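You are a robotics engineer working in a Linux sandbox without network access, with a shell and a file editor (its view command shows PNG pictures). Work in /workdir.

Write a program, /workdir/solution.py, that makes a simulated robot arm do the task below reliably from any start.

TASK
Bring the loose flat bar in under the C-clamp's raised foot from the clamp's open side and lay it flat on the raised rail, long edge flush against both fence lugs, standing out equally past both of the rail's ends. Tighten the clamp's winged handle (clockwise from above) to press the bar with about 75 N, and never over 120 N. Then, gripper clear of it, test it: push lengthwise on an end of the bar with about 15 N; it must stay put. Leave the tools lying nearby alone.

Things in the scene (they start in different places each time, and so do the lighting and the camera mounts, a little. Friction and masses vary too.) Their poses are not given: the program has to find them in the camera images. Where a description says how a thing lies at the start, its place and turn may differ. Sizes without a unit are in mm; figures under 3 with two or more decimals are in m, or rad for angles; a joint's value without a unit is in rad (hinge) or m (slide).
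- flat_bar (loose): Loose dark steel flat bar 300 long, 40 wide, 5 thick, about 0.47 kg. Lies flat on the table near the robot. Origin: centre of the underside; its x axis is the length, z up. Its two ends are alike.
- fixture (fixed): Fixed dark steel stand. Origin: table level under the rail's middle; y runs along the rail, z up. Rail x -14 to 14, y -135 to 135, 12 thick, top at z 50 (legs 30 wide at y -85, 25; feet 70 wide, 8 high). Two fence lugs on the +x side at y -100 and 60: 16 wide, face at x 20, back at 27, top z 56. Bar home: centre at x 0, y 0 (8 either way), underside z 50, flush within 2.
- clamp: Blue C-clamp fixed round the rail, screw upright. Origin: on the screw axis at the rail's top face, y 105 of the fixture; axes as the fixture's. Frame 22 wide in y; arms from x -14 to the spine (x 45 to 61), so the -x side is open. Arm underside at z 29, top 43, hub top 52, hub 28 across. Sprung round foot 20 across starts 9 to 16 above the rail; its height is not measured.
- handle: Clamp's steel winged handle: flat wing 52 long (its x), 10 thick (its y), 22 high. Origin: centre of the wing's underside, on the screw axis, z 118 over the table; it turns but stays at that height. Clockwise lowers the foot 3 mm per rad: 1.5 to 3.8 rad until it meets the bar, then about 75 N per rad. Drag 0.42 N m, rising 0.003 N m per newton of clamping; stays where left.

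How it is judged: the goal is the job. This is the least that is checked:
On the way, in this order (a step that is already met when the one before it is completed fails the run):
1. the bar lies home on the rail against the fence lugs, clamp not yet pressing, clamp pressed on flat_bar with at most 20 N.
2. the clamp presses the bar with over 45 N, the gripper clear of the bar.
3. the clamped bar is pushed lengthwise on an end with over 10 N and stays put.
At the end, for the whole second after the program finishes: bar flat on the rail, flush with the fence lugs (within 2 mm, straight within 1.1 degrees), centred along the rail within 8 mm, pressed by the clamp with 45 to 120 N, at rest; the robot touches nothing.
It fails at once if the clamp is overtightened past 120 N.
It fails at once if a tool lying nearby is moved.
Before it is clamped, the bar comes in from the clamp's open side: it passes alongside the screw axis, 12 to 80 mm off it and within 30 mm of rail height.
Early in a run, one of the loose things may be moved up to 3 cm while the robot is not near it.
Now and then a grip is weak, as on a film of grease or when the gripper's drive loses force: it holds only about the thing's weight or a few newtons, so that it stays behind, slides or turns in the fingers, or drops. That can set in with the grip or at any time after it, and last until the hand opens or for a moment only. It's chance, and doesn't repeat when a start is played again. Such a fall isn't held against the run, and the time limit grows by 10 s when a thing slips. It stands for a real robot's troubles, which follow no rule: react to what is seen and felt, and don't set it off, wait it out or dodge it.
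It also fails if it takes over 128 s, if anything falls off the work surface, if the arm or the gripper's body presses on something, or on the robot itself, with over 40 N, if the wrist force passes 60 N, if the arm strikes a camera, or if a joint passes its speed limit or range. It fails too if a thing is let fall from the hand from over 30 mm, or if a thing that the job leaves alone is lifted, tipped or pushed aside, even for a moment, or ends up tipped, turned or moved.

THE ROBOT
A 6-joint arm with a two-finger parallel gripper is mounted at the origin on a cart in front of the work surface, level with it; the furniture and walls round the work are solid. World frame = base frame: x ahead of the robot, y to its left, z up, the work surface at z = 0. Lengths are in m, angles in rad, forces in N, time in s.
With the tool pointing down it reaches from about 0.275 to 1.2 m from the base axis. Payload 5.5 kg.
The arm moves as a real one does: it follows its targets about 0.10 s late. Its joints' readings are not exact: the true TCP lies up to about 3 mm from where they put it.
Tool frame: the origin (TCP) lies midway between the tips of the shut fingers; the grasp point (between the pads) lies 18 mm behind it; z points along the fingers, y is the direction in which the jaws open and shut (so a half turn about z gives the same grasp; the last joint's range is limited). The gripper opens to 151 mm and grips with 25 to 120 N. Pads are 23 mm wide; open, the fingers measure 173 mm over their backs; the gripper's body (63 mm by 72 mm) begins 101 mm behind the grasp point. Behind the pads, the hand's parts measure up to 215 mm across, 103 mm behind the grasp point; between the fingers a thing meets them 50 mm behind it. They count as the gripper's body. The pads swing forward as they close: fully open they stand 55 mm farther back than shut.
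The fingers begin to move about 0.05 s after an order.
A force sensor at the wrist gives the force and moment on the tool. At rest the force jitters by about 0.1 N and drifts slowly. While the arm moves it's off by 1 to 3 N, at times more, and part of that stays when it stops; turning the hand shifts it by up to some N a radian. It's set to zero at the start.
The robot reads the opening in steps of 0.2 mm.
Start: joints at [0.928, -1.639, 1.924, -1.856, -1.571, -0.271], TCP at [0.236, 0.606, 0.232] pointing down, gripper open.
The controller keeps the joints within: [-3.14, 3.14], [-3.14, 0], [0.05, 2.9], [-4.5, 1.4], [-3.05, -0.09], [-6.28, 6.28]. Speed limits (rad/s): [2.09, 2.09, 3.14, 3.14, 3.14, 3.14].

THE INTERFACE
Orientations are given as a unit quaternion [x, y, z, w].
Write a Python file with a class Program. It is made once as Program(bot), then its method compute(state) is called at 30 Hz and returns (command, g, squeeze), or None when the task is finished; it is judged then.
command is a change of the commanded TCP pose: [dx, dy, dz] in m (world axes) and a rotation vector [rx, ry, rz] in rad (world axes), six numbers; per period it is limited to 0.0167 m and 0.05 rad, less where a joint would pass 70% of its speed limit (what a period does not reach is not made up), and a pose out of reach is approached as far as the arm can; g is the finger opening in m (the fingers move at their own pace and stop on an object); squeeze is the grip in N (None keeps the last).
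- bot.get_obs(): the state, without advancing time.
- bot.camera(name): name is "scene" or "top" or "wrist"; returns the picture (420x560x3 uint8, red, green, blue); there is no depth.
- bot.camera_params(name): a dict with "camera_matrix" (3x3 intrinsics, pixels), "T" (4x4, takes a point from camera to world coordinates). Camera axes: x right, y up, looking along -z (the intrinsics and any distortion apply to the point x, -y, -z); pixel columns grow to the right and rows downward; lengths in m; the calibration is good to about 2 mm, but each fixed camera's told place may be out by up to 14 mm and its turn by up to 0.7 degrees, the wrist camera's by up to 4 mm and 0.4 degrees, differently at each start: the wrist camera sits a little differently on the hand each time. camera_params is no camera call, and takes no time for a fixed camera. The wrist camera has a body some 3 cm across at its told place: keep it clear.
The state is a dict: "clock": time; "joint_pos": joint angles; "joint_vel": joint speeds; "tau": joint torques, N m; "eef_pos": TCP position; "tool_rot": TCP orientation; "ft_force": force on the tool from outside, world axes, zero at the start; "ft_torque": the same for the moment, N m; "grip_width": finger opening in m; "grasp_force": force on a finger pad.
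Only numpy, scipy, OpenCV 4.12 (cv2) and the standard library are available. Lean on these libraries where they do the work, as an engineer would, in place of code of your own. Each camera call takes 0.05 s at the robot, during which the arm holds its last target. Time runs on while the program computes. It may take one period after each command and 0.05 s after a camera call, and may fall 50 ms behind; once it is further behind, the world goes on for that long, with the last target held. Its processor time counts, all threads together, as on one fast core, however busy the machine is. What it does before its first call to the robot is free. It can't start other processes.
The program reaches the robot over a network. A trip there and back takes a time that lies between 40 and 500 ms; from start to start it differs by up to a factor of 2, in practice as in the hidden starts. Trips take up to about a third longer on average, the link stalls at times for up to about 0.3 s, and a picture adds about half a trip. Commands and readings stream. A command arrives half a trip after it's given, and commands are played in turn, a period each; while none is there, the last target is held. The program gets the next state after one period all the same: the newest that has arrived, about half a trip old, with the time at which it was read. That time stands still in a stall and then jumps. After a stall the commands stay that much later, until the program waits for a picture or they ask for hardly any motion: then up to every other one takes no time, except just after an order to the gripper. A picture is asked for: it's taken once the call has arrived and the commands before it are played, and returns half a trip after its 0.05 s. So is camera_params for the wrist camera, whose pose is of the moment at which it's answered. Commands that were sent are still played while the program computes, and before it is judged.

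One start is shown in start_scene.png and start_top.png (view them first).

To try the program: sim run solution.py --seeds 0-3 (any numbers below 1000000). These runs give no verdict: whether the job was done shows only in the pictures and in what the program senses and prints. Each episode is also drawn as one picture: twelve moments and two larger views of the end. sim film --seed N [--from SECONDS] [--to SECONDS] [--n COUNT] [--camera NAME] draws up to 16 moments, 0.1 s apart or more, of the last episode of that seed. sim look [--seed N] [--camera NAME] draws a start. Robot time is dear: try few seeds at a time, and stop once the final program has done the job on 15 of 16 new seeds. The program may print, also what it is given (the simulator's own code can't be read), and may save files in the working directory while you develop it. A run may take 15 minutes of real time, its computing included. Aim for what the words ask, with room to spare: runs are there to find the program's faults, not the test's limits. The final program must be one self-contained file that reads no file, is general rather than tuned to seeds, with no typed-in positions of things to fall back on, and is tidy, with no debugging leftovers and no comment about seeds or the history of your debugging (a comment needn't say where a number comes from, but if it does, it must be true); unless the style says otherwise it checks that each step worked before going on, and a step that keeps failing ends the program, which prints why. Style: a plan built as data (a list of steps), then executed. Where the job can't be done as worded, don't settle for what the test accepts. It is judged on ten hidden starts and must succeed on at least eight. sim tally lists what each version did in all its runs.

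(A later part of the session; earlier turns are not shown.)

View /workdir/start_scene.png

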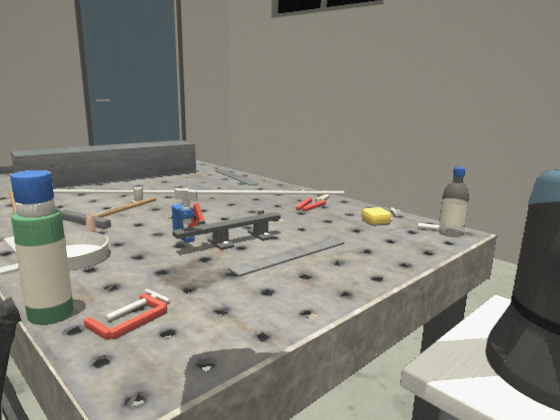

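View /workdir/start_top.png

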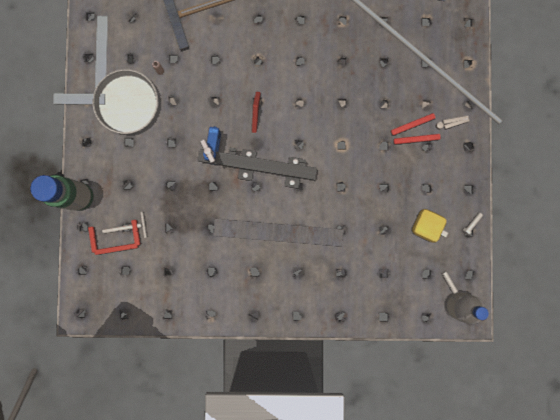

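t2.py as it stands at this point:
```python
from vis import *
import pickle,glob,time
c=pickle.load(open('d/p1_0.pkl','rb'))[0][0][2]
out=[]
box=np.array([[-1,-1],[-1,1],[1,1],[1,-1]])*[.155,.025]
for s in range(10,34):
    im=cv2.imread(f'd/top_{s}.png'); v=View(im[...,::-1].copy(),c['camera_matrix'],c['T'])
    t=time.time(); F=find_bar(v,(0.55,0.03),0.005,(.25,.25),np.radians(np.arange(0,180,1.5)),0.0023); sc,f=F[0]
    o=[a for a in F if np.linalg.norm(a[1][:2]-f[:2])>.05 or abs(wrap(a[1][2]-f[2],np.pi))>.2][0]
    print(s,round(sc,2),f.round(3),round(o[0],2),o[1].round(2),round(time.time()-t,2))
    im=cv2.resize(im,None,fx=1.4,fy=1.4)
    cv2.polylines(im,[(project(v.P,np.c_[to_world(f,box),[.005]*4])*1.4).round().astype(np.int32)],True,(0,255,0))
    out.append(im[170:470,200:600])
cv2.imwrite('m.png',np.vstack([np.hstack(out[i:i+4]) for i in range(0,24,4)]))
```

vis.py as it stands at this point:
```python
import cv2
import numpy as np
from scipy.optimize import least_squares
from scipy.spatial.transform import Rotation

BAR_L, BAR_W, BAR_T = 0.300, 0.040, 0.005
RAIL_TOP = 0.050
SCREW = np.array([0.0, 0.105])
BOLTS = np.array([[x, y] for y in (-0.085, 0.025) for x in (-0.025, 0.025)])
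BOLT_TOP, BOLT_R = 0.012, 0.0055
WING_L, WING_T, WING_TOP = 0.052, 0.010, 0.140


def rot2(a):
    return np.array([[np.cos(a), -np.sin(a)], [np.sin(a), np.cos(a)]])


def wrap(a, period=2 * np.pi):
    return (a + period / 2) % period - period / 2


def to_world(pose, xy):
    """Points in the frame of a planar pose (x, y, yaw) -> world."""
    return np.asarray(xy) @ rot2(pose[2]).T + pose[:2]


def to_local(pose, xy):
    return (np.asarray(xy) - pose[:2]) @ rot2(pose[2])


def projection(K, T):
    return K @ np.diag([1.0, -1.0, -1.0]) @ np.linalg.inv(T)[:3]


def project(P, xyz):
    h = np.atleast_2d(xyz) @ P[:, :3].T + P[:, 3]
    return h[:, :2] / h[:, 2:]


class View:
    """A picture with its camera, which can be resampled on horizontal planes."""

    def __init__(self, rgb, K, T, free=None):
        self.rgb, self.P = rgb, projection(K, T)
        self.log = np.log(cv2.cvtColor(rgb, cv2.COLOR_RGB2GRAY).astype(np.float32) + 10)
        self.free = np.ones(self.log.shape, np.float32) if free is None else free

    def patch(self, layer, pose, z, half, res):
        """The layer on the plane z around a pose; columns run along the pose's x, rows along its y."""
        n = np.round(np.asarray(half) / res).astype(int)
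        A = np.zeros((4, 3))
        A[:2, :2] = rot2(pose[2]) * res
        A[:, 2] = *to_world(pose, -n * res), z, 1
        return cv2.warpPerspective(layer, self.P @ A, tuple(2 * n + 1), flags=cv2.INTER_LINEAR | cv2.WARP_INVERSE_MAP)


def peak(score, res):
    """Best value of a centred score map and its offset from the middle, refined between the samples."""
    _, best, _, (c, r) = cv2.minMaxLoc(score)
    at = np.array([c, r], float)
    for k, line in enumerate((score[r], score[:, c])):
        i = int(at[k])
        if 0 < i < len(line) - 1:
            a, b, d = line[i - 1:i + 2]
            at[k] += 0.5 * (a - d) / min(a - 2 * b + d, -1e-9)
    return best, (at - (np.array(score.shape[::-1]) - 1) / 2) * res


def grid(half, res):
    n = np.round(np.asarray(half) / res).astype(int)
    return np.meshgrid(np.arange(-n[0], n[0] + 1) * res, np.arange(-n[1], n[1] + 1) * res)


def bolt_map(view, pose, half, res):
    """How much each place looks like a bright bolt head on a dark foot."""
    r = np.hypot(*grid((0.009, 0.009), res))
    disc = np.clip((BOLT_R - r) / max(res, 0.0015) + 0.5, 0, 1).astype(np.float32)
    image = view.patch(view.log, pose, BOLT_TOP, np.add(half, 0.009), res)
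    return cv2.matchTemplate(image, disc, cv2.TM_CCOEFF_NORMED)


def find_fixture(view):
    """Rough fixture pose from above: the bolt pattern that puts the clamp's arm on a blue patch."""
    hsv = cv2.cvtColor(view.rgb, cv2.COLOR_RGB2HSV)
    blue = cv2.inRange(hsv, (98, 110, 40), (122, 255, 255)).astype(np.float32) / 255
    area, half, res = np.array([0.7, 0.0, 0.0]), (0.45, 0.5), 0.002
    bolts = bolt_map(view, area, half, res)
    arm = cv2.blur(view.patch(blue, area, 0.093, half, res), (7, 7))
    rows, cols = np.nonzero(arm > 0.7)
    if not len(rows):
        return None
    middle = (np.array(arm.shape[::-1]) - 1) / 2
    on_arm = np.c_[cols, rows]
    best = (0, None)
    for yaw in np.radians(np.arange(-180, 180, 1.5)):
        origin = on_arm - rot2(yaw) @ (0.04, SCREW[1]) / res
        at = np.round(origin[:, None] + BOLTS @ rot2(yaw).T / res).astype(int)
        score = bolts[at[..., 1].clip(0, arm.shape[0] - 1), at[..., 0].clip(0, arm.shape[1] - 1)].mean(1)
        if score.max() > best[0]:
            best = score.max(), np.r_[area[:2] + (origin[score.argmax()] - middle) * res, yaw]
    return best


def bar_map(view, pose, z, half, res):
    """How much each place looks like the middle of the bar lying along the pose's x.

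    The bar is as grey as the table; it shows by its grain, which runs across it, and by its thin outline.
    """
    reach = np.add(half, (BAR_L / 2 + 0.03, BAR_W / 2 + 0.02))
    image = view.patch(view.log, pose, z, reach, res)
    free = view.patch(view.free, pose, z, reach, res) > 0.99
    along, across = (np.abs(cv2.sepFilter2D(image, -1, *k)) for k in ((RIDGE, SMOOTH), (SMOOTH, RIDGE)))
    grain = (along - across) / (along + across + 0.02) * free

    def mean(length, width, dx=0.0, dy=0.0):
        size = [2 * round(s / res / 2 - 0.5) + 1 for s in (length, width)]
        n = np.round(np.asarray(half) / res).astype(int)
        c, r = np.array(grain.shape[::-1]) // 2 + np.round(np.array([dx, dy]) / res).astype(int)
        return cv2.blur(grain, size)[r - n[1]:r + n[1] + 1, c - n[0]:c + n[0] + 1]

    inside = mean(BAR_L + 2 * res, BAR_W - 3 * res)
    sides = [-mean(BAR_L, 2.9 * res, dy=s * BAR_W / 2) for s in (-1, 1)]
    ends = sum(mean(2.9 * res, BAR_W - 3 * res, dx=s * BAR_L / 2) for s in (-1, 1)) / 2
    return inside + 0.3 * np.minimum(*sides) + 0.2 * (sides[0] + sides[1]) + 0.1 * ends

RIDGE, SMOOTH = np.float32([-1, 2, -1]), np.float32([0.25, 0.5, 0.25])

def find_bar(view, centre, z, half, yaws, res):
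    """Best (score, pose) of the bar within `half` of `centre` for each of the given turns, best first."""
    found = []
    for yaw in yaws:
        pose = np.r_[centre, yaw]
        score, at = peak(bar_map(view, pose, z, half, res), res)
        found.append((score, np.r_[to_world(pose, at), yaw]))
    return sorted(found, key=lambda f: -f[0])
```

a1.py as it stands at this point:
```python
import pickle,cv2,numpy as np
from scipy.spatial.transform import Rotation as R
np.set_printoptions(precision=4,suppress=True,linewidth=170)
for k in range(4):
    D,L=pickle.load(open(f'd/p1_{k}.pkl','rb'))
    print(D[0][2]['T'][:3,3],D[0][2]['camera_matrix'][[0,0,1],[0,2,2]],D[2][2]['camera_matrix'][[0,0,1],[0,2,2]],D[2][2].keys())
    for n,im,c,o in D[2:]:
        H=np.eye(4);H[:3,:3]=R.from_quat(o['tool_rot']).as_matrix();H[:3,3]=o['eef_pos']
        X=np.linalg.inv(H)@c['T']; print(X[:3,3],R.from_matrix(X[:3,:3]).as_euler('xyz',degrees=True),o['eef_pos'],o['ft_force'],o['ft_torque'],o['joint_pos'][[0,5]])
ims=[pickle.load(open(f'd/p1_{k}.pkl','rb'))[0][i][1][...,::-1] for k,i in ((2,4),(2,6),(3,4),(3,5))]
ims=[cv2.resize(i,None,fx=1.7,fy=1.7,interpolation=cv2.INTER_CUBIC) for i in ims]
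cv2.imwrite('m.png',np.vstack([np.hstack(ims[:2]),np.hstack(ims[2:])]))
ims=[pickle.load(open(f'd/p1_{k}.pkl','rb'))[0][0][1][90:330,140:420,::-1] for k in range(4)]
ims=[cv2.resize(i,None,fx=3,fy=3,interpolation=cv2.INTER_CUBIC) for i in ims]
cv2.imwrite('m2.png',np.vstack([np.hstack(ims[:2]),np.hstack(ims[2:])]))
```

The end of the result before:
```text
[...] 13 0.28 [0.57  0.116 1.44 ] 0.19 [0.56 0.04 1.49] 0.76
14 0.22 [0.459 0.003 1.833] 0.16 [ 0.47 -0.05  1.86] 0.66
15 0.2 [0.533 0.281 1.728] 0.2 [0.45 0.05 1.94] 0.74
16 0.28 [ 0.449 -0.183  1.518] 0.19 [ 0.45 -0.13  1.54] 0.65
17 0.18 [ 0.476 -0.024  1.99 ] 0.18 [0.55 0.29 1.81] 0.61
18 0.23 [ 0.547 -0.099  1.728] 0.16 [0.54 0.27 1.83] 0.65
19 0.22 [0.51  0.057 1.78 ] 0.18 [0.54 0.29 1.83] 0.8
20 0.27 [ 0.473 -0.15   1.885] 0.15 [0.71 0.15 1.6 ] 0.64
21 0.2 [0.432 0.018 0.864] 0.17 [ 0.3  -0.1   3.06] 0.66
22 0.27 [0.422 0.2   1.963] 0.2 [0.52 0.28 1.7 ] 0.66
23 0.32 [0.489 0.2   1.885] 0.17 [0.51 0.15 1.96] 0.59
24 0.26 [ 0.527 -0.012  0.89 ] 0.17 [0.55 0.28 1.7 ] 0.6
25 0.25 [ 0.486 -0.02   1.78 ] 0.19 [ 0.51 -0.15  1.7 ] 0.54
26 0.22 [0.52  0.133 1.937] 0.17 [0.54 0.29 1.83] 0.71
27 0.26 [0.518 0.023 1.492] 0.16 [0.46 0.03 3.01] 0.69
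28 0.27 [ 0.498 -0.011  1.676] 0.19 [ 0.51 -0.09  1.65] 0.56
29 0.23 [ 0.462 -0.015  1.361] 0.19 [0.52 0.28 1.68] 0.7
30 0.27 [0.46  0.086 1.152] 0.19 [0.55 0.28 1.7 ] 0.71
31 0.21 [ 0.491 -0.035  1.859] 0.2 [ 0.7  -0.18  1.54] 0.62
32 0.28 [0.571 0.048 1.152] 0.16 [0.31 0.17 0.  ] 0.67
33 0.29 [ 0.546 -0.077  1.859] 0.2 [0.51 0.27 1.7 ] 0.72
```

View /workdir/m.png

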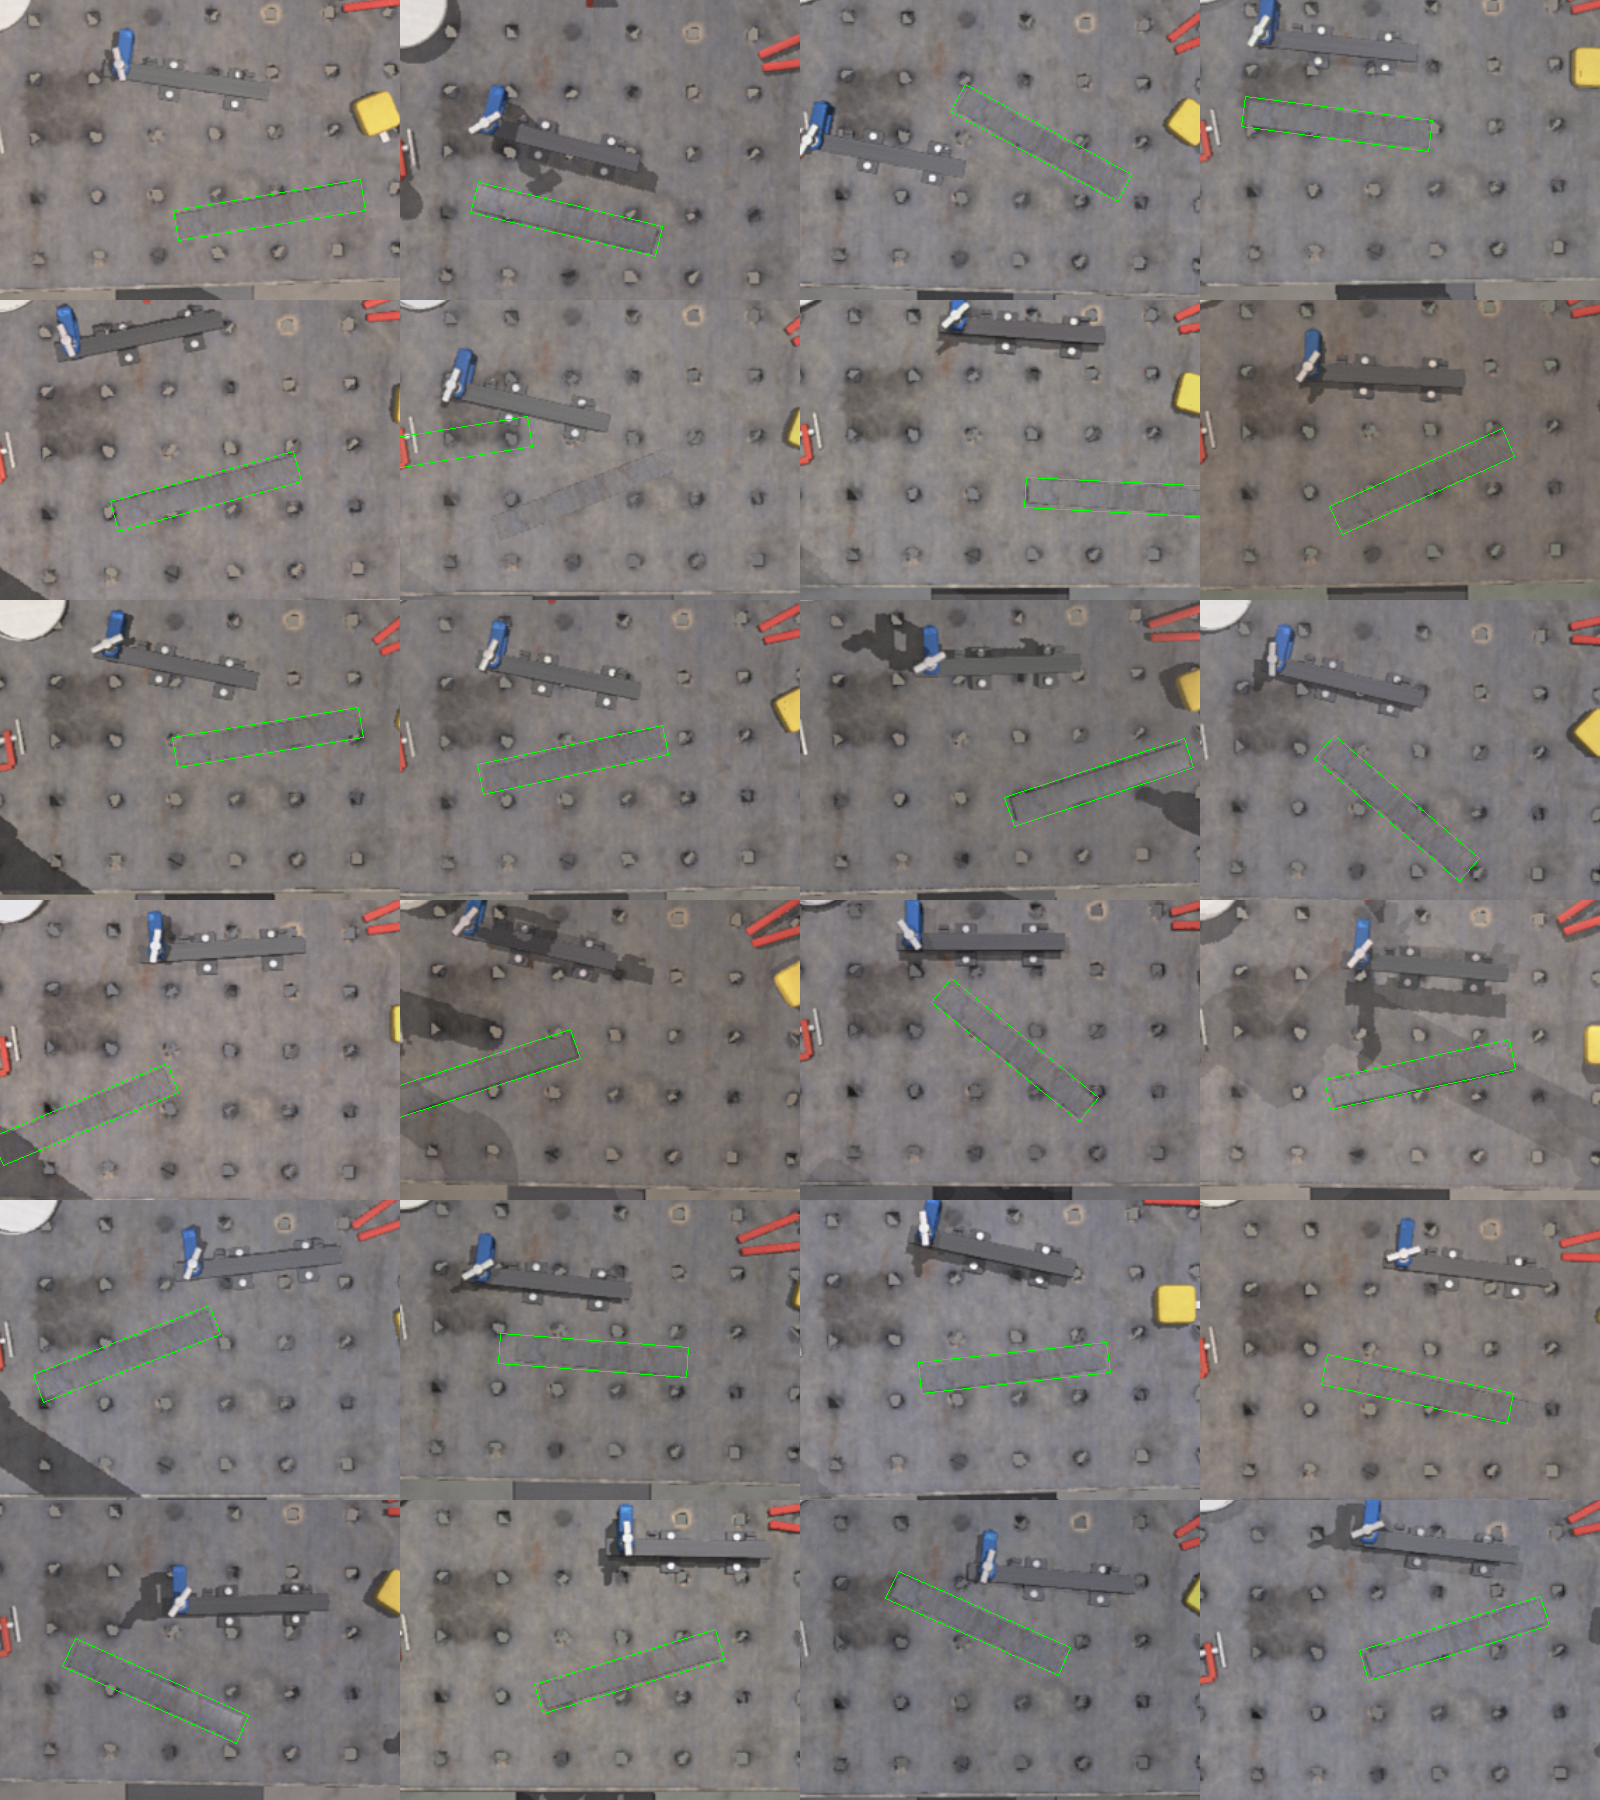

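```bash
cd /workdir; python3 - <<'E'
s=open('vis.py').read()
a=s.index('def bar_map'); b=s.index('RIDGE, SMOOTH =')
s=s[:a]+'''def bar_map(view, pose, z, half, res):
    """How much each place looks like the middle of the bar lying along the pose's x.

    The bar is as grey as the table. It shows by its grain, which runs across it, by its thin outline,
    and by covering the table's holes.
    """
    reach = np.add(half, (BAR_L / 2 + 0.02, BAR_W / 2 + 0.02))
    image = view.patch(view.log, pose, z, reach, res)
    free = view.patch(view.free, pose, z, reach, res) > 0.99
    along, across = (np.abs(cv2.sepFilter2D(image, -1, *k)) for k in ((RIDGE, SMOOTH), (SMOOTH, RIDGE)))
    grain = (along - across) / (along + across + 0.02) * free
    blotch = np.abs(cv2.Sobel(cv2.GaussianBlur(image, (0, 0), 0.002 / res), -1, 0, 1)) / (8 * res)
    blotch = np.clip(blotch / 10 - 0.6, 0, 1) * free
    n = np.round(np.asarray(half) / res).astype(int)

    def mean(layer, length, width, dx=0.0, dy=0.0):
        size = [2 * int(s / res / 2) + 1 for s in (length, width)]
        c, r = np.array(layer.shape[::-1]) // 2 + np.round(np.array([dx, dy]) / res).astype(int)
        return cv2.blur(layer, size)[r - n[1]:r + n[1] + 1, c - n[0]:c + n[0] + 1]

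    inside = mean(grain, BAR_L, BAR_W - 3 * res) - mean(blotch, BAR_L - 0.01, BAR_W - 0.014)
    sides = [-mean(grain, BAR_L, 3 * res, dy=s * BAR_W / 2) for s in (-1, 1)]
    ends = sum(mean(grain, 3 * res, BAR_W - 3 * res, dx=s * BAR_L / 2) for s in (-1, 1)) / 2
    return inside + 0.3 * np.minimum(*sides) + 0.2 * (sides[0] + sides[1]) + 0.1 * ends

'''+s[b:]
open('vis.py','w').write(s)
E
python3 t2.py
cat > t3.py <<'E'
from vis import *
import pickle,glob,time
free=np.zeros((420,560),np.float32); free[2:250,2:-2]=1; free[2:335,80:385]=1
box=np.array([[-1,-1],[-1,1],[1,1],[1,-1]])*[.15,.02]
out=[];G=[]
for k in range(4):
    D=pickle.load(open(f'd/p1_{k}.pkl','rb'))[0]
    v=View(D[0][1],D[0][2]['camera_matrix'],D[0][2]['T'])
    sc,f=find_bar(v,(0.55,0.03),0.005,(.25,.25),np.radians(np.arange(0,180,1.5)),0.0023)[0]; print('top',sc,f)
    for i in (3,4,5,6):
        v=View(D[i][1],D[i][2]['camera_matrix'],D[i][2]['T'],free); t=time.time()
        F=find_bar(v,f[:2],0.005,(.06,.06),f[2]+np.radians(np.arange(-10,10,.5)),0.001); print(i,round(F[0][0],2),F[0][1].round(4),round(F[20][0],2),time.time()-t)
        g=F[0][1]
        image=v.patch(v.log,g,.005,(.19,.04),.001)
        along, across = (np.abs(cv2.sepFilter2D(image, -1, *k)) for k in ((RIDGE, SMOOTH), (SMOOTH, RIDGE)))
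        grain = (along - across) / (along + across + 0.02)
        a=v.patch(v.rgb,g,.005,(.19,.04),.001)[...,::-1]; b=cv2.cvtColor((grain*127+128).astype(np.uint8),cv2.COLOR_GRAY2BGR)
        o=np.hstack([a,b])
        for x in (40,340,421,721): o[:14,x]=(0,255,0)
        out.append(o)
cv2.imwrite('m.png',cv2.resize(np.vstack(out),None,fx=1.6,fy=1.6))
E
python3 t3.py
```

View /workdir/m.png

```text
10 0.22 [ 0.428 -0.1    1.728] 0.12 [0.41 0.05 1.68] 1.17
11 0.23 [0.413 0.067 1.335] 0.15 [ 0.39 -0.04  1.28] 0.77
12 0.26 [ 0.538 -0.055  1.073] 0.12 [0.32 0.13 0.  ] 0.78
13 0.27 [0.57  0.116 1.44 ] 0.1 [0.29 0.27 1.62] 0.76
14 0.19 [0.459 0.003 1.833] 0.14 [ 0.47 -0.07  1.78] 0.7
15 0.18 [0.451 0.046 1.937] 0.11 [ 0.49 -0.05  1.88] 0.75
16 0.25 [ 0.449 -0.183  1.492] 0.14 [ 0.45 -0.13  1.54] 0.74
17 0.17 [ 0.476 -0.024  1.99 ] 0.12 [ 0.5  -0.09  1.94] 0.75
18 0.21 [ 0.547 -0.098  1.728] 0.09 [0.79 0.08 1.62] 0.84
19 0.2 [0.51  0.056 1.806] 0.11 [0.32 0.11 0.08] 0.74
20 0.21 [ 0.472 -0.15   1.885] 0.11 [ 0.44 -0.04  1.83] 0.8
21 0.19 [0.432 0.018 0.864] 0.09 [ 0.68 -0.13  1.54] 0.76
22 0.22 [0.422 0.2   1.963] 0.19 [0.44 0.15 1.94] 0.78
23 0.27 [0.491 0.197 1.885] 0.23 [0.51 0.14 1.91] 0.67
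24 0.24 [ 0.525 -0.014  0.89 ] 0.14 [ 0.48 -0.07  0.84] 0.77
25 0.2 [ 0.486 -0.02   1.78 ] 0.13 [ 0.51 -0.15  1.7 ] 0.77
26 0.19 [0.52  0.133 1.937] 0.13 [0.57 0.02 1.99] 0.7
27 0.24 [0.518 0.023 1.492] 0.12 [ 0.52 -0.14  1.62] 0.81
28 0.25 [ 0.498 -0.01   1.676] 0.16 [ 0.51 -0.09  1.65] 0.8
29 0.21 [ 0.462 -0.016  1.361] 0.16 [ 0.45 -0.07  1.39] 0.78
30 0.2 [0.461 0.088 1.152] 0.11 [0.29 0.16 0.08] 0.73
31 0.19 [ 0.491 -0.036  1.859] 0.09 [0.69 0.16 1.57] 0.77
32 0.26 [0.571 0.048 1.152] 0.15 [ 0.54 -0.01  1.1 ] 0.76
33 0.27 [ 0.545 -0.076  1.859] 0.13 [0.51 0.01 1.94] 0.61
top 0.210838183760643 [0.50344578 0.13416368 1.83259571]
3 0.17 [0.5008 0.1011 1.8413] 0.04 0.2207636833190918
4 0.16 [0.5011 0.1073 1.8326] 0.03 0.2114577293395996
5 0.26 [0.4981 0.1075 1.8413] 0.07 0.3519415855407715
6 0.33 [0.498  0.1053 1.8413] 0.01 0.3338766098022461
top 0.18672284483909607 [0.41378331 0.12630467 2.14675498]
3 -0.04 [0.4466 0.0882 2.138 ] -0.1 0.22610259056091309
4 0.16 [0.4499 0.0871 2.138 ] 0.02 0.31714797019958496
5 0.17 [0.4509 0.09   2.1293] 0.01 0.2203810214996338
6 0.14 [0.4511 0.0869 2.138 ] -0.09 0.3360443115234375
top 0.22131048142910004 [0.55266656 0.12195875 1.25663706]
3 0.16 [0.5596 0.1208 1.2479] -0.01 0.2277982234954834
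4 0.06 [0.6015 0.0913 1.3788] 0.03 0.23158001899719238
5 0.06 [0.5942 0.1237 1.3439] 0.04 0.3057823181152344
6 0.14 [0.554  0.1202 1.2392] 0.02 0.30939674377441406
top 0.3031562864780426 [ 0.44406608 -0.03189443  1.57079633]
3 0.26 [ 0.4632 -0.034   1.5621] -0.01 0.2311382293701172
4 0.15 [ 0.4639 -0.0317  1.5621] -0.09 0.2610447406768799
5 0.22 [ 0.4639 -0.0331  1.5533] -0.01 0.2536447048187256
6 0.08 [ 0.4631 -0.0871  1.5533] -0.03 0.3220081329345703
```

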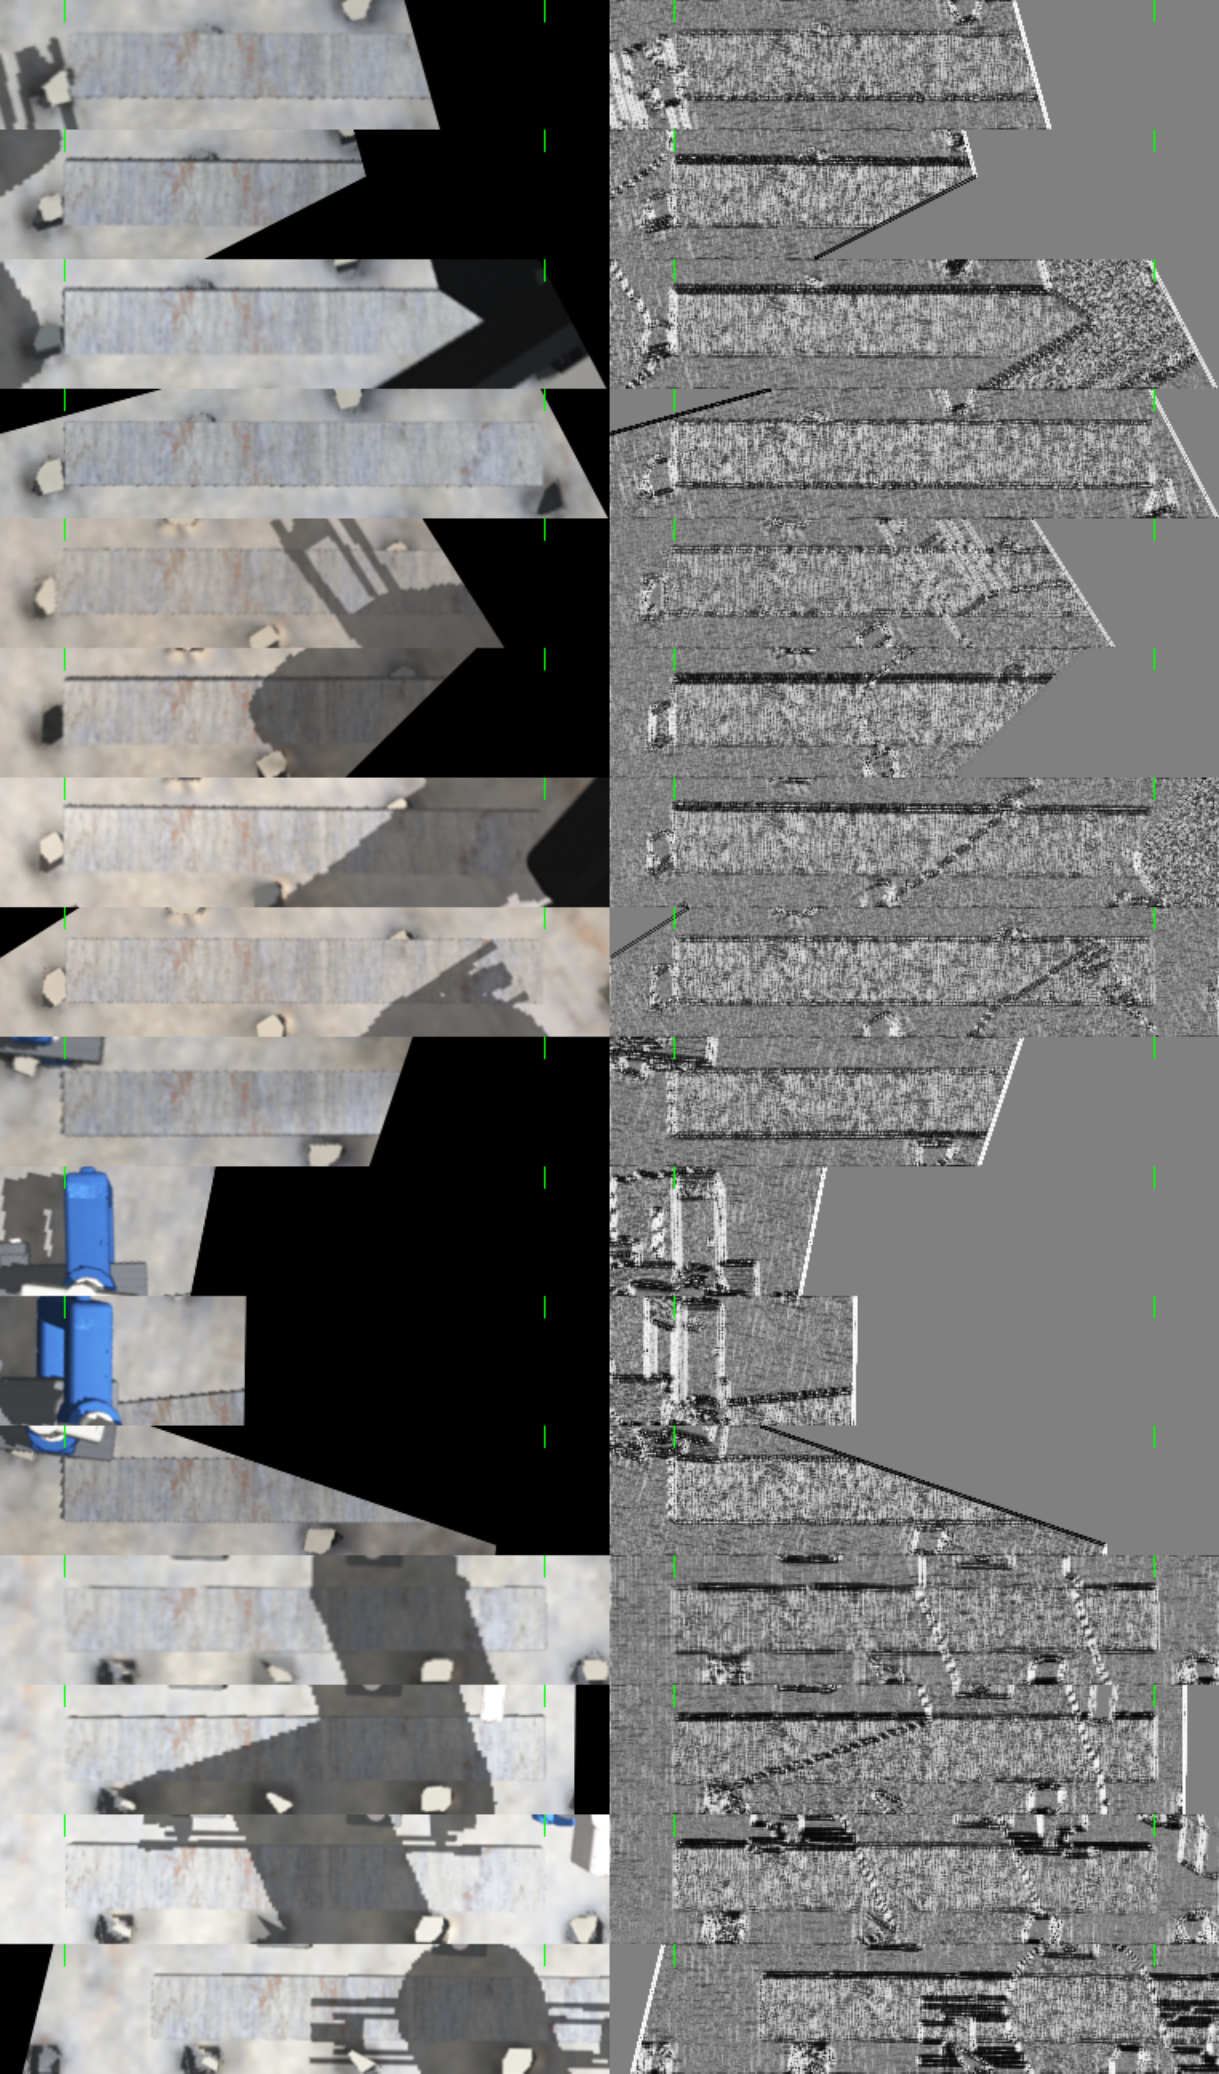

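```bash
cd /workdir; python3 - <<'E'
s=open('vis.py').read()
s=s.replace("def bar_map(view, pose, z, half, res):","def bar_map(view, pose, z, half, res, shaded):")
s=s.replace("""    inside = mean(grain, BAR_L, BAR_W - 3 * res) - mean(blotch, BAR_L - 0.01, BAR_W - 0.014)
""","""    if shaded:
        strong = cv2.dilate(cv2.morphologyEx(image, cv2.MORPH_GRADIENT, np.ones((3, 3))), np.ones((3, 3))) > 0.35
        inside = mean(grain * ~strong, BAR_L, BAR_W - 3 * res)
    else:
        inside = mean(grain, BAR_L, BAR_W - 3 * res) - mean(blotch, BAR_L - 0.01, BAR_W - 0.014)
""")
s=s.replace("yaws, res):","yaws, res, shaded=False):").replace("half, res), res)\n        found","half, res, shaded), res)\n        found")
s+='''

def find_bolts(view, fixture, half):
    """The bolt heads seen near a rough fixture pose: (place on the fixture, pixel) for each."""
    res = 0.0007
    best = (0, None)
    for turn in np.radians(np.arange(-4, 4.1, 1)):
        pose = fixture + (0, 0, turn)
        maps = [bolt_map(view, np.r_[to_world(pose, b), pose[2]], (half, half), 2 * res) for b in BOLTS]
        score, at = peak(np.mean(maps, axis=0), 2 * res)
        if score > best[0]:
            best = score, np.r_[to_world(pose, at), pose[2]]
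    seen = []
    for bolt in BOLTS:
        pose = np.r_[to_world(best[1], bolt), best[1][2]]
        score, at = peak(bolt_map(view, pose, (0.004, 0.004), res), res)
        if score > 0.75:
            seen.append((np.r_[bolt, BOLT_TOP], project(view.P, np.r_[to_world(pose, at), BOLT_TOP])[0]))
    return seen, best[1]


def find_wing(view, axis, half):
    """(score, pose) of the wing's top face, seen from straight above, by its outline."""
    res = 0.0006
    x, y = np.abs(grid((WING_L / 2 + 0.003, WING_T / 2 + 0.003), res))
    sides = ((np.abs(y - WING_T / 2) < 0.001) & (x > 0.009) & (x < WING_L / 2)).astype(np.float32)
    ends = ((np.abs(x - WING_L / 2) < 0.001) & (y < WING_T / 2)).astype(np.float32)
    face = ((x < WING_L / 2 - 0.001) & (y < WING_T / 2 - 0.001)).astype(np.float32)
    reach = (half + WING_L / 2 + 0.003, half + WING_T / 2 + 0.003)
    colour = cv2.cvtColor(view.rgb, cv2.COLOR_RGB2HSV)[..., 1].astype(np.float32) / 255
    best = (-1, None)
    for yaw in np.radians(np.arange(0, 180, 2)):
        pose = np.r_[axis, yaw]
        image = view.patch(view.log, pose, WING_TOP, reach, res)
        gx, gy = (np.abs(cv2.Sobel(image, -1, *d)) for d in ((1, 0), (0, 1)))
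        across = (gy - gx) / (gy + gx + 0.15)
        tint = view.patch(colour, pose, WING_TOP, reach, res)
        score = sum(w * cv2.matchTemplate(layer, mask / mask.sum(), cv2.TM_CCORR)
                    for w, layer, mask in ((0.7, across, sides), (-0.3, across, ends), (-1, tint, face)))
        score, at = peak(score, res)
        if score > best[0]:
            best = score, np.r_[to_world(pose, at), yaw]
    return best
'''
open('vis.py','w').write(s)
E
sed -i 's/np.arange(-10,10,.5)),0.001)/np.arange(-10,10,.5)),0.001,True)/' t3.py; python3 t3.py
cat > t4.py <<'E'
from vis import *
import pickle,glob,time
np.set_printoptions(precision=2,suppress=True,linewidth=170)
out=[]
for k in range(4):
    D=pickle.load(open(f'd/p1_{k}.pkl','rb'))[0]
    v=View(D[0][1],D[0][2]['camera_matrix'],D[0][2]['T']); sc,f=find_fixture(v)
    obs=[]
    for i in (3,4,5,7):
        K,T=D[i][2]['camera_matrix'],D[i][2]['T']; v=View(D[i][1],K,T); t=time.time()
        seen,g=find_bolts(v,f,.04); print(i,len(seen),g*[1000,1000,57.3],time.time()-t)
        if i==4:
            t=time.time();sc,w=find_wing(v,to_world(g,SCREW),.005); print('wing',sc,to_local(g,w[:2])*1000,w[2],time.time()-t)
            seen.append((np.r_[SCREW,WING_TOP],project(v.P,np.r_[w[:2],WING_TOP])[0]))
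            o=v.patch(v.rgb,w,WING_TOP,(.04,.04),.0002)[...,::-1].copy(); cv2.rectangle(o,(70,175),(330,225),(0,255,0)); out.append(o)
        obs+=[(T,a,b) for a,b in seen]
    def r(x):
        C=np.eye(4);C[:3,3]=x[3:6];C[:3,:3]=Rotation.from_rotvec(x[6:9]).as_matrix()
        e=[]
        for T,a,b in obs:
            a=a.copy()
            if a[2]<.1: a[0]*=1+x[9]; a[2]+=x[10]; a[1]+=x[12]
            else: a[2]+=x[11]
            e.append(project(projection(K,T@C),np.r_[to_world(x[:3],a[:2]),a[2]])[0]-b)
        return np.r_[np.ravel(e)/.4,x[3:6]/.002,x[6:9]/.004,x[9],x[10:]/.01]
    s=least_squares(r,np.r_[g,np.zeros(10)],loss='soft_l1'); x=s.x
    print(x[:2]*1000,x[2]*57.3,'cam',x[3:6]*1000,x[6:9]*57.3,'bx',25*(1+x[9]),x[10:]*1000); print(s.fun[:-10]*.4)
cv2.imwrite('m.png',np.hstack(out))
E
python3 t4.py
```

View /workdir/m.png

```text
top 0.210838183760643 [0.50344578 0.13416368 1.83259571]
3 0.22 [0.5008 0.1009 1.8413] 0.08 0.23478341102600098
4 0.23 [0.5012 0.1074 1.8326] 0.11 0.40924525260925293
5 0.29 [0.4981 0.1077 1.8413] 0.12 0.4163496494293213
6 0.38 [0.498  0.1053 1.8413] 0.1 0.2445518970489502
top 0.18672284483909607 [0.41378331 0.12630467 2.14675498]
3 0.16 [0.4509 0.0815 2.138 ] 0.05 0.2903482913970947
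4 0.24 [0.45   0.0873 2.138 ] 0.1 0.35069799423217773
5 0.25 [0.4505 0.0897 2.1468] 0.11 0.28003931045532227
6 0.32 [0.451  0.0869 2.138 ] 0.1 0.3284463882446289
top 0.22131048142910004 [0.55266656 0.12195875 1.25663706]
3 0.24 [0.5597 0.1207 1.2392] 0.11 0.2912881374359131
4 0.07 [0.539  0.0633 1.2566] 0.06 0.2993316650390625
5 0.11 [0.5557 0.1202 1.2392] 0.08 0.27591443061828613
6 0.22 [0.5541 0.1203 1.2392] 0.09 0.29524707794189453
top 0.3031562864780426 [ 0.44406608 -0.03189443  1.57079633]
3 0.34 [ 0.4632 -0.034   1.5621] 0.08 0.26183271408081055
4 0.34 [ 0.464  -0.0317  1.5621] 0.11 0.2899024486541748
5 0.32 [ 0.4642 -0.0331  1.5533] 0.13 0.31687068939208984
6 0.36 [ 0.464  -0.0333  1.5533] 0.16 0.31567883491516113
3 0 [714.92  -4.59 -13.  ] 0.023565292358398438
4 4 [682.27  -4.71 -14.  ] 0.03188180923461914
wing 0.5056294798851013 [  1.58 106.18] 1.710422666954443 0.2536783218383789
5 2 [679.73  -3.69 -15.  ] 0.03610730171203613
7 2 [680.99  -0.43 -14.  ] 0.029147624969482422
[682.06  -2.5 ] -14.426371494955228 cam [-0.76  1.09  0.49] [ 0.06 -0.01  0.14] bx 25.19029222709428 [ 0.58 -3.55 -0.64]
[-0.16 -0.01  0.19  0.32  0.17 -0.14  0.07  0.01 -0.04 -0.01 -0.07  0.03 -0.23  0.08 -0.05 -0.01  0.14 -0.28]
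3 2 [681.5   74.81  12.5 ] 0.02570319175720215
4 4 [681.64  77.36  12.5 ] 0.022713661193847656
wing 0.4405362606048584 [  0.58 106.47] 0.6283185307179586 0.26278114318847656
5 3 [682.31  80.3   12.5 ] 0.02894449234008789
7 3 [685.79  80.39  12.5 ] 0.0265195369720459
[683.81  80.16] 12.999561841347546 cam [-0.39 -0.04  0.07] [ 0.26 -0.38  0.37] bx 25.33511041436164 [-1.2  -0.77 -1.19]
[ 0.26 -0.24 -0.02 -0.1   0.   -0.1  -0.03  0.09 -0.23  0.23  0.29 -0.   -0.01  0.   -0.3   0.02  0.24  0.41 -0.03 -0.11 -0.25  0.2   0.3  -0.39 -0.12 -0.06]
3 3 [ 521.44 -133.97  -12.  ] 0.023639678955078125
4 4 [ 521.94 -130.57  -12.  ] 0.019631147384643555
wing 0.5360158085823059 [  1.15 105.8 ] 1.5009831567151235 0.2012169361114502
5 3 [ 517.34 -131.83  -12.  ] 0.021160125732421875
7 3 [ 517.24 -126.54  -12.  ] 0.033057451248168945
[ 519.52 -129.54] -11.796300037880687 cam [-1.25 -0.93  0.15] [0.52 0.1  0.6 ] bx 25.230371984654386 [ -2.76 -13.6    0.42]
[ 0.02 -0.58 -0.08 -0.35 -0.1   0.21  0.12  0.25 -0.02  0.13 -0.18  0.39  0.31  0.08 -0.09 -0.02 -0.27  0.12  0.2  -0.3  -0.31 -0.43 -0.16  0.11  0.29 -0.28  0.37  0.3 ]
3 3 [533.02 -15.09   2.  ] 0.019479751586914062
4 3 [533.58 -12.91   2.  ] 0.01900315284729004
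wing 0.35195961594581604 [  1.15 105.99] 0.10471975511965978 0.19348788261413574
5 2 [534.22 -14.53   1.  ] 0.01945781707763672
7 2 [533.84 -12.8    1.  ] 0.01883697509765625
[533.46 -12.84] 2.282932320960703 cam [-2.27 -2.08 -0.49] [ 0.29 -0.31  0.54] bx 25.085828941464584 [-0.61 -0.82 -0.41]
[ 0.01 -0.51  0.17  0.16  0.22 -0.17 -0.09 -0.44 -0.06  0.21  0.3   0.31 -0.01  0.   -0.86  0.03  0.09  1.34 -0.44 -1.5   0.23  0.08]
```

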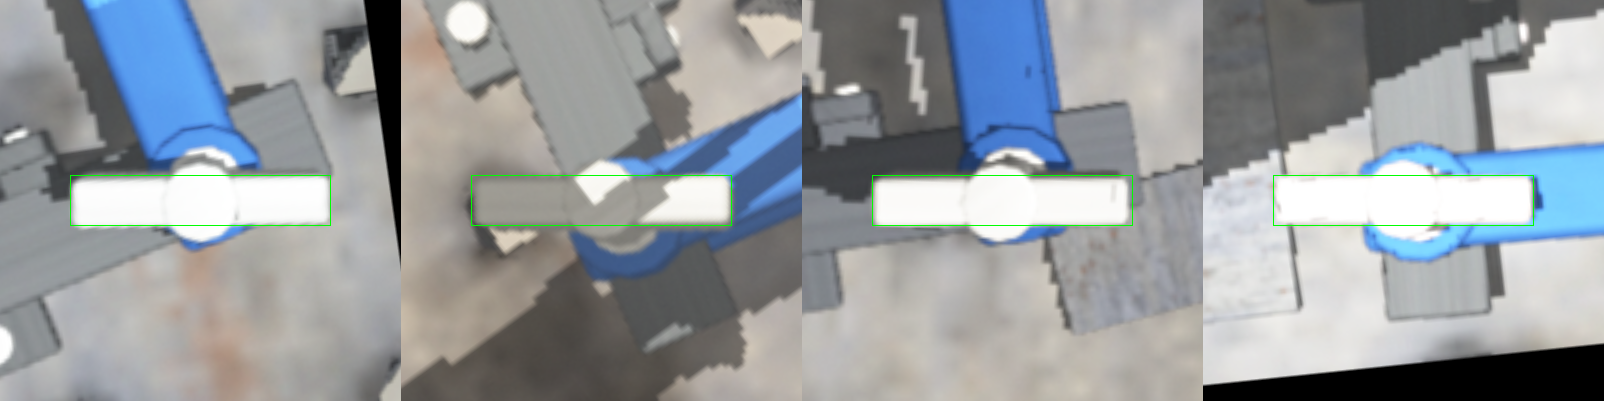

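```bash
cd /workdir; cat fw.py > p2.py; cat >> p2.py <<'E'
class Program(Base):
    name='p2'
    def run(s):
        yield from s.move(s.p+[0,0,0.1]); s.w=0.06
        yield from s.move([0.46,-0.2,0.3],np.pi/2)
        for w,z in ((0.06,0.002),(0.04,0.005),(0.0,0.007)):
            s.w=w; s.tag=''
            yield from s.move([0.46,-0.2,z]); yield from s.hold(1.0)
            b=s.st['ft_force'][2]; s.tag=f'down{w}'
            while s.st['ft_force'][2]-b<4 and s.p[2]>-0.015:
                yield s.step(s.p+[0,0,-0.002/30],s.yaw)
            yield from s.hold(1.0)
            yield from s.move([0.46,-0.2,0.012])
        s.tag='free'; s.w=0.01
        yield from s.move([0.46,-0.2,0.15]); yield from s.hold(.5)
        for i in range(240): yield s.step(s.p,s.yaw-0.02)
        yield from s.hold(1)
E
sim run p2.py --seeds 0; python3 - <<'E'
import pickle,numpy as np
np.set_printoptions(precision=3,suppress=True,linewidth=170)
D,L=pickle.load(open('/workdir/d/p2_0.pkl','rb'))
for i,(tag,p,y,w,st) in enumerate(L):
    if tag.startswith('down') and (st['ft_force'][2]>.8 and i%2==0 or i%15==0): print(tag,round(st['clock'],2),round(p[2]*1000,2),round(st['eef_pos'][2]*1000,2),st['ft_force'],round(st['grip_width'],4))
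    if tag=='free' and i%10==0: print(round(y,2),round(st['joint_pos'][5],2),st['ft_force'],st['ft_torque'],st['tau'][5].round(3))
E
```

```text
seed 0: ran (38.67 s)
  peaks (forces smoothed over 0.04 s; joint_speed as a share of its limit): {'wrist_N': 35.61, 'joint_speed': 0.39}
  printed:
    saved 0
seed 0 drawn, picture: /workdir/pics/film_6_0.png
1 run
down0.06 7.38 1.87 2.01 [-0.993  0.075  0.061] 0.0599
down0.06 7.88 0.87 1.56 [-1.028  0.142  0.211] 0.0599
down0.06 8.38 -0.13 0.56 [-1.149  0.211  0.231] 0.0599
down0.06 8.88 -1.13 -0.44 [-1.085  0.126 -0.013] 0.0599
down0.06 9.39 -2.13 -1.46 [-1.274  0.161  0.276] 0.0599
down0.06 9.87 -3.13 -2.39 [-1.141 -0.099  0.03 ] 0.0599
down0.06 10.38 -4.13 -3.43 [-1.149 -0.087  0.223] 0.0599
down0.06 10.87 -5.13 -4.4 [-1.098 -0.053  0.276] 0.0599
down0.06 11.38 -6.13 -5.43 [-1.287 -0.115  0.051] 0.0599
down0.06 11.88 -7.13 -6.41 [-2.151  1.198  3.918] 0.0599
down0.06 11.96 -7.2 -6.46 [-3.894  3.551 10.439] 0.0599
down0.06 12.02 -7.2 -6.49 [-5.502  5.232 15.003] 0.0599
down0.06 12.08 -7.2 -6.51 [-7.323  7.042 20.598] 0.0599
down0.06 12.13 -7.2 -6.54 [-8.666  8.443 24.421] 0.0599
down0.06 12.22 -7.2 -6.57 [-10.83   10.84   31.065] 0.0601
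down0.06 12.28 -7.2 -6.59 [-11.237  11.207  32.25 ] 0.0601
down0.06 12.35 -7.2 -6.57 [-11.234  11.23   32.216] 0.0601
down0.06 12.39 -7.2 -6.57 [-11.218  11.298  32.281] 0.0601
down0.06 12.42 -7.2 -6.57 [-11.392  11.244  31.987] 0.0601
down0.06 12.49 -7.2 -6.58 [-11.308  11.323  32.33 ] 0.0601
down0.06 12.55 -7.2 -6.57 [-11.317  11.201  32.235] 0.0601
down0.06 12.62 -7.2 -6.58 [-11.273  11.223  32.176] 0.0601
down0.06 12.68 -7.2 -6.58 [-11.31   11.233  32.14 ] 0.0601
down0.06 12.74 -7.2 -6.57 [-11.254  11.201  32.197] 0.0601
down0.06 12.82 -7.2 -6.57 [-11.264  11.275  32.126] 0.0601
down0.06 12.88 -7.2 -6.57 [-11.278  11.286  32.231] 0.0601
down0.06 12.96 -6.66 -6.58 [-11.221  11.26   32.228] 0.0601
down0.06 13.02 -3.05 -6.57 [-11.159  11.316  32.176] 0.0601
down0.06 13.09 2.4 -6.57 [-11.367  11.311  32.096] 0.0601
down0.06 13.15 7.85 -6.58 [-11.186  11.203  32.164] 0.0601
down0.06 13.22 11.46 -6.57 [-10.795  10.629  30.182] 0.0601
down0.04 14.88 4.2 4.89 [-1.251  0.039  0.035] 0.04
down0.04 15.38 3.2 3.92 [-0.995  0.005  0.211] 0.04
down0.04 15.89 2.2 2.89 [-0.899  0.054  0.076] 0.04
down0.04 16.38 1.2 1.9 [-1.278  0.011  0.229] 0.04
down0.04 16.88 0.2 0.9 [-0.962  0.24   0.09 ] 0.04
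down0.04 17.38 -0.8 -0.11 [-0.907 -0.08   0.062] 0.04
down0.04 17.88 -1.8 -1.11 [-1.173  0.14  -0.036] 0.04
down0.04 18.38 -2.8 -2.1 [-0.793  0.247  0.191] 0.04
down0.04 18.89 -3.8 -3.08 [-2.479  1.854  5.647] 0.04
down0.04 18.94 -3.8 -3.11 [-3.839  3.096  9.83 ] 0.04
down0.04 19.02 -3.8 -3.15 [-6.201  5.437 16.264] 0.04
down0.04 19.08 -3.8 -3.18 [-7.89   7.164 20.994] 0.04
down0.04 19.14 -3.8 -3.21 [-9.489  8.662 25.657] 0.04
down0.04 19.22 -3.8 -3.22 [-10.613  10.206  29.239] 0.04
down0.04 19.28 -3.8 -3.22 [-10.955  10.184  29.423] 0.04
down0.04 19.35 -3.8 -3.21 [-10.792  10.165  29.253] 0.04
down0.04 19.39 -3.8 -3.21 [-10.745  10.252  29.369] 0.04
down0.04 19.43 -3.8 -3.21 [-10.736  10.18   29.238] 0.04
down0.04 19.48 -3.8 -3.22 [-10.8    10.226  28.917] 0.04
down0.04 19.55 -3.8 -3.22 [-10.815  10.04   29.002] 0.04
down0.04 19.62 -3.8 -3.22 [-10.708  10.114  29.259] 0.04
down0.04 19.68 -3.8 -3.2 [-10.754  10.135  29.138] 0.04
down0.04 19.74 -3.8 -3.22 [-10.861  10.031  29.203] 0.04
down0.04 19.82 -3.8 -3.23 [-10.826  10.176  29.199] 0.04
down0.04 19.89 -3.8 -3.22 [-10.722  10.169  29.284] 0.04
down0.04 19.94 -1.81 -3.21 [-10.728  10.204  29.159] 0.04
down0.04 20.02 2.79 -3.21 [-10.714  10.171  29.115] 0.04
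down0.04 20.07 7.9 -3.22 [-10.618  10.047  29.095] 0.04
down0.04 20.15 11.46 -3.21 [-10.583   9.987  29.261] 0.04
down0.0 21.88 6.07 6.76 [-1.022  0.162  0.451] -0.0
down0.0 22.38 5.07 5.76 [-1.003  0.245  0.153] 0.0
down0.0 22.88 4.07 4.75 [-0.91   0.365  0.081] 0.0
down0.0 23.38 3.07 3.75 [-0.978  0.114  0.128] -0.0
down0.0 23.88 2.07 2.76 [-0.997  0.124  0.049] 0.0
down0.0 24.38 1.07 1.76 [-1.077 -0.091 -0.005] 0.0
down0.0 24.88 0.07 0.76 [-0.983  0.251  0.3  ] 0.0
down0.0 25.38 -0.93 -0.24 [-1.202  0.157 -0.044] -0.0
down0.0 25.49 -1.13 -0.46 [-1.433  1.022  2.639] 0.0
down0.0 25.55 -1.2 -0.5 [-3.753  2.67   8.237] 0.0
down0.0 25.62 -1.2 -0.52 [-5.668  4.758 13.664] 0.0
down0.0 25.69 -1.2 -0.56 [-8.28   7.073 20.164] 0.0
down0.0 25.75 -1.2 -0.57 [-10.082   8.57   25.039] 0.0
down0.0 25.82 -1.2 -0.59 [-12.314  10.483  30.138] 0.0
down0.0 25.89 -1.2 -0.6 [-12.477  10.868  30.756] 0.0
down0.0 25.95 -1.2 -0.59 [-12.507  10.816  30.725] 0.0
down0.0 26.02 -1.2 -0.59 [-12.497  10.72   30.534] 0.0
down0.0 26.08 -1.2 -0.59 [-12.58   10.733  30.473] 0.0
down0.0 26.16 -1.2 -0.6 [-12.525  10.578  30.353] 0.0
down0.0 26.22 -1.2 -0.59 [-12.58   10.712  30.396] 0.0
down0.0 26.27 -1.2 -0.59 [-12.596  10.551  30.505] 0.0
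down0.0 26.34 -1.2 -0.6 [-12.478  10.563  30.385] 0.0
down0.0 26.38 -1.2 -0.59 [-12.695  10.617  30.398] 0.0
down0.0 26.42 -1.2 -0.59 [-12.431  10.639  30.458] 0.0
down0.0 26.48 -1.2 -0.59 [-12.469  10.674  30.531] 0.0
down0.0 26.56 -0.63 -0.59 [-12.463  11.011  30.41 ] 0.0
down0.0 26.61 2.98 -0.59 [-12.348  10.526  30.527] 0.0
down0.0 26.68 7.82 -0.6 [-12.562  10.725  30.412] 0.0
down0.0 26.75 11.43 -0.59 [-12.465  10.684  30.479] 0.0
1.57 -2.34 [-1.191  0.66  -1.25 ] [ 0.01   0.079 -0.008] 0.004
1.57 -2.34 [-1.07   0.219 -0.013] [-0.007  0.058 -0.009] 0.0
1.57 -2.34 [-0.408  0.937 -2.288] [-0.02   0.037  0.006] 0.005
1.57 -2.34 [-1.636 -1.505  0.863] [-0.002  0.067  0.013] 0.004
1.51 -2.34 [-1.126  0.512  0.057] [-0.002  0.069  0.002] 0.002
1.31 -2.33 [-1.614  0.077  0.371] [0.003 0.054 0.023] 3.839
1.11 -2.2 [-1.489 -0.269 -0.023] [-0.012  0.032  0.006] 2.658
0.91 -2.01 [-0.411 -1.114 -0.175] [ 0.002  0.032 -0.003] -0.128
0.71 -1.82 [ 0.338  0.775 -0.689] [-0.004  0.007  0.012] -0.137
0.51 -1.61 [ 1.272  0.081 -0.756] [-0.009  0.012 -0.018] -0.139
0.31 -1.46 [ 0.503 -0.645  0.425] [-0.02  -0.021 -0.016] -0.137
0.11 -1.21 [ 1.453 -1.531  0.288] [-0.054 -0.028 -0.028] -0.135
-0.09 -1.01 [ 1.455 -1.428 -0.05 ] [-0.054 -0.057 -0.009] -0.136
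-0.29 -0.82 [ 2.73  -1.831  0.185] [-0.067 -0.045 -0.034] -0.138
-0.49 -0.62 [ 2.396 -2.361  0.434] [-0.089 -0.043 -0.024] -0.135
-0.69 -0.42 [ 1.769 -2.563 -0.186] [-0.117 -0.052 -0.041] -0.134
-0.89 -0.22 [ 2.122 -3.573 -0.152] [-0.126 -0.041 -0.027] -0.14
-1.09 -0.01 [ 1.609 -3.697  0.081] [-0.141 -0.038 -0.042] -0.136
-1.29 0.18 [ 1.989 -5.202 -0.477] [-0.151 -0.008 -0.041] -0.137
-1.49 0.39 [ 2.338 -4.361 -0.441] [-0.159 -0.018 -0.062] -0.136
-1.69 0.58 [ 0.436 -5.439  0.212] [-0.17   0.002 -0.052] -0.136
-1.89 0.78 [ 0.661 -6.034  0.328] [-0.18   0.017 -0.048] -0.14
-2.09 0.98 [-1.016 -5.361 -0.531] [-0.168  0.043 -0.059] -0.134
-2.29 1.18 [-1.794 -4.684  0.635] [-0.19   0.057 -0.047] -0.144
-2.49 1.37 [-1.735 -3.757  0.096] [-0.179  0.064 -0.035] -0.137
-2.69 1.58 [-1.896 -4.847  0.391] [-0.163  0.1   -0.046] -0.134
-2.89 1.79 [-1.884 -5.271  0.304] [-0.165  0.104 -0.028] -0.136
-3.09 1.98 [-2.951 -4.282  0.303] [-0.127  0.112 -0.025] -0.132
-3.23 2.19 [-3.451 -3.872 -0.591] [-0.131  0.114 -0.027] -0.14
-3.23 2.39 [-2.565 -3.46  -0.078] [-0.106  0.132 -0.019] -0.135
-3.23 2.46 [-3.208 -2.869  0.01 ] [-0.099  0.123 -0.027] -0.064
```

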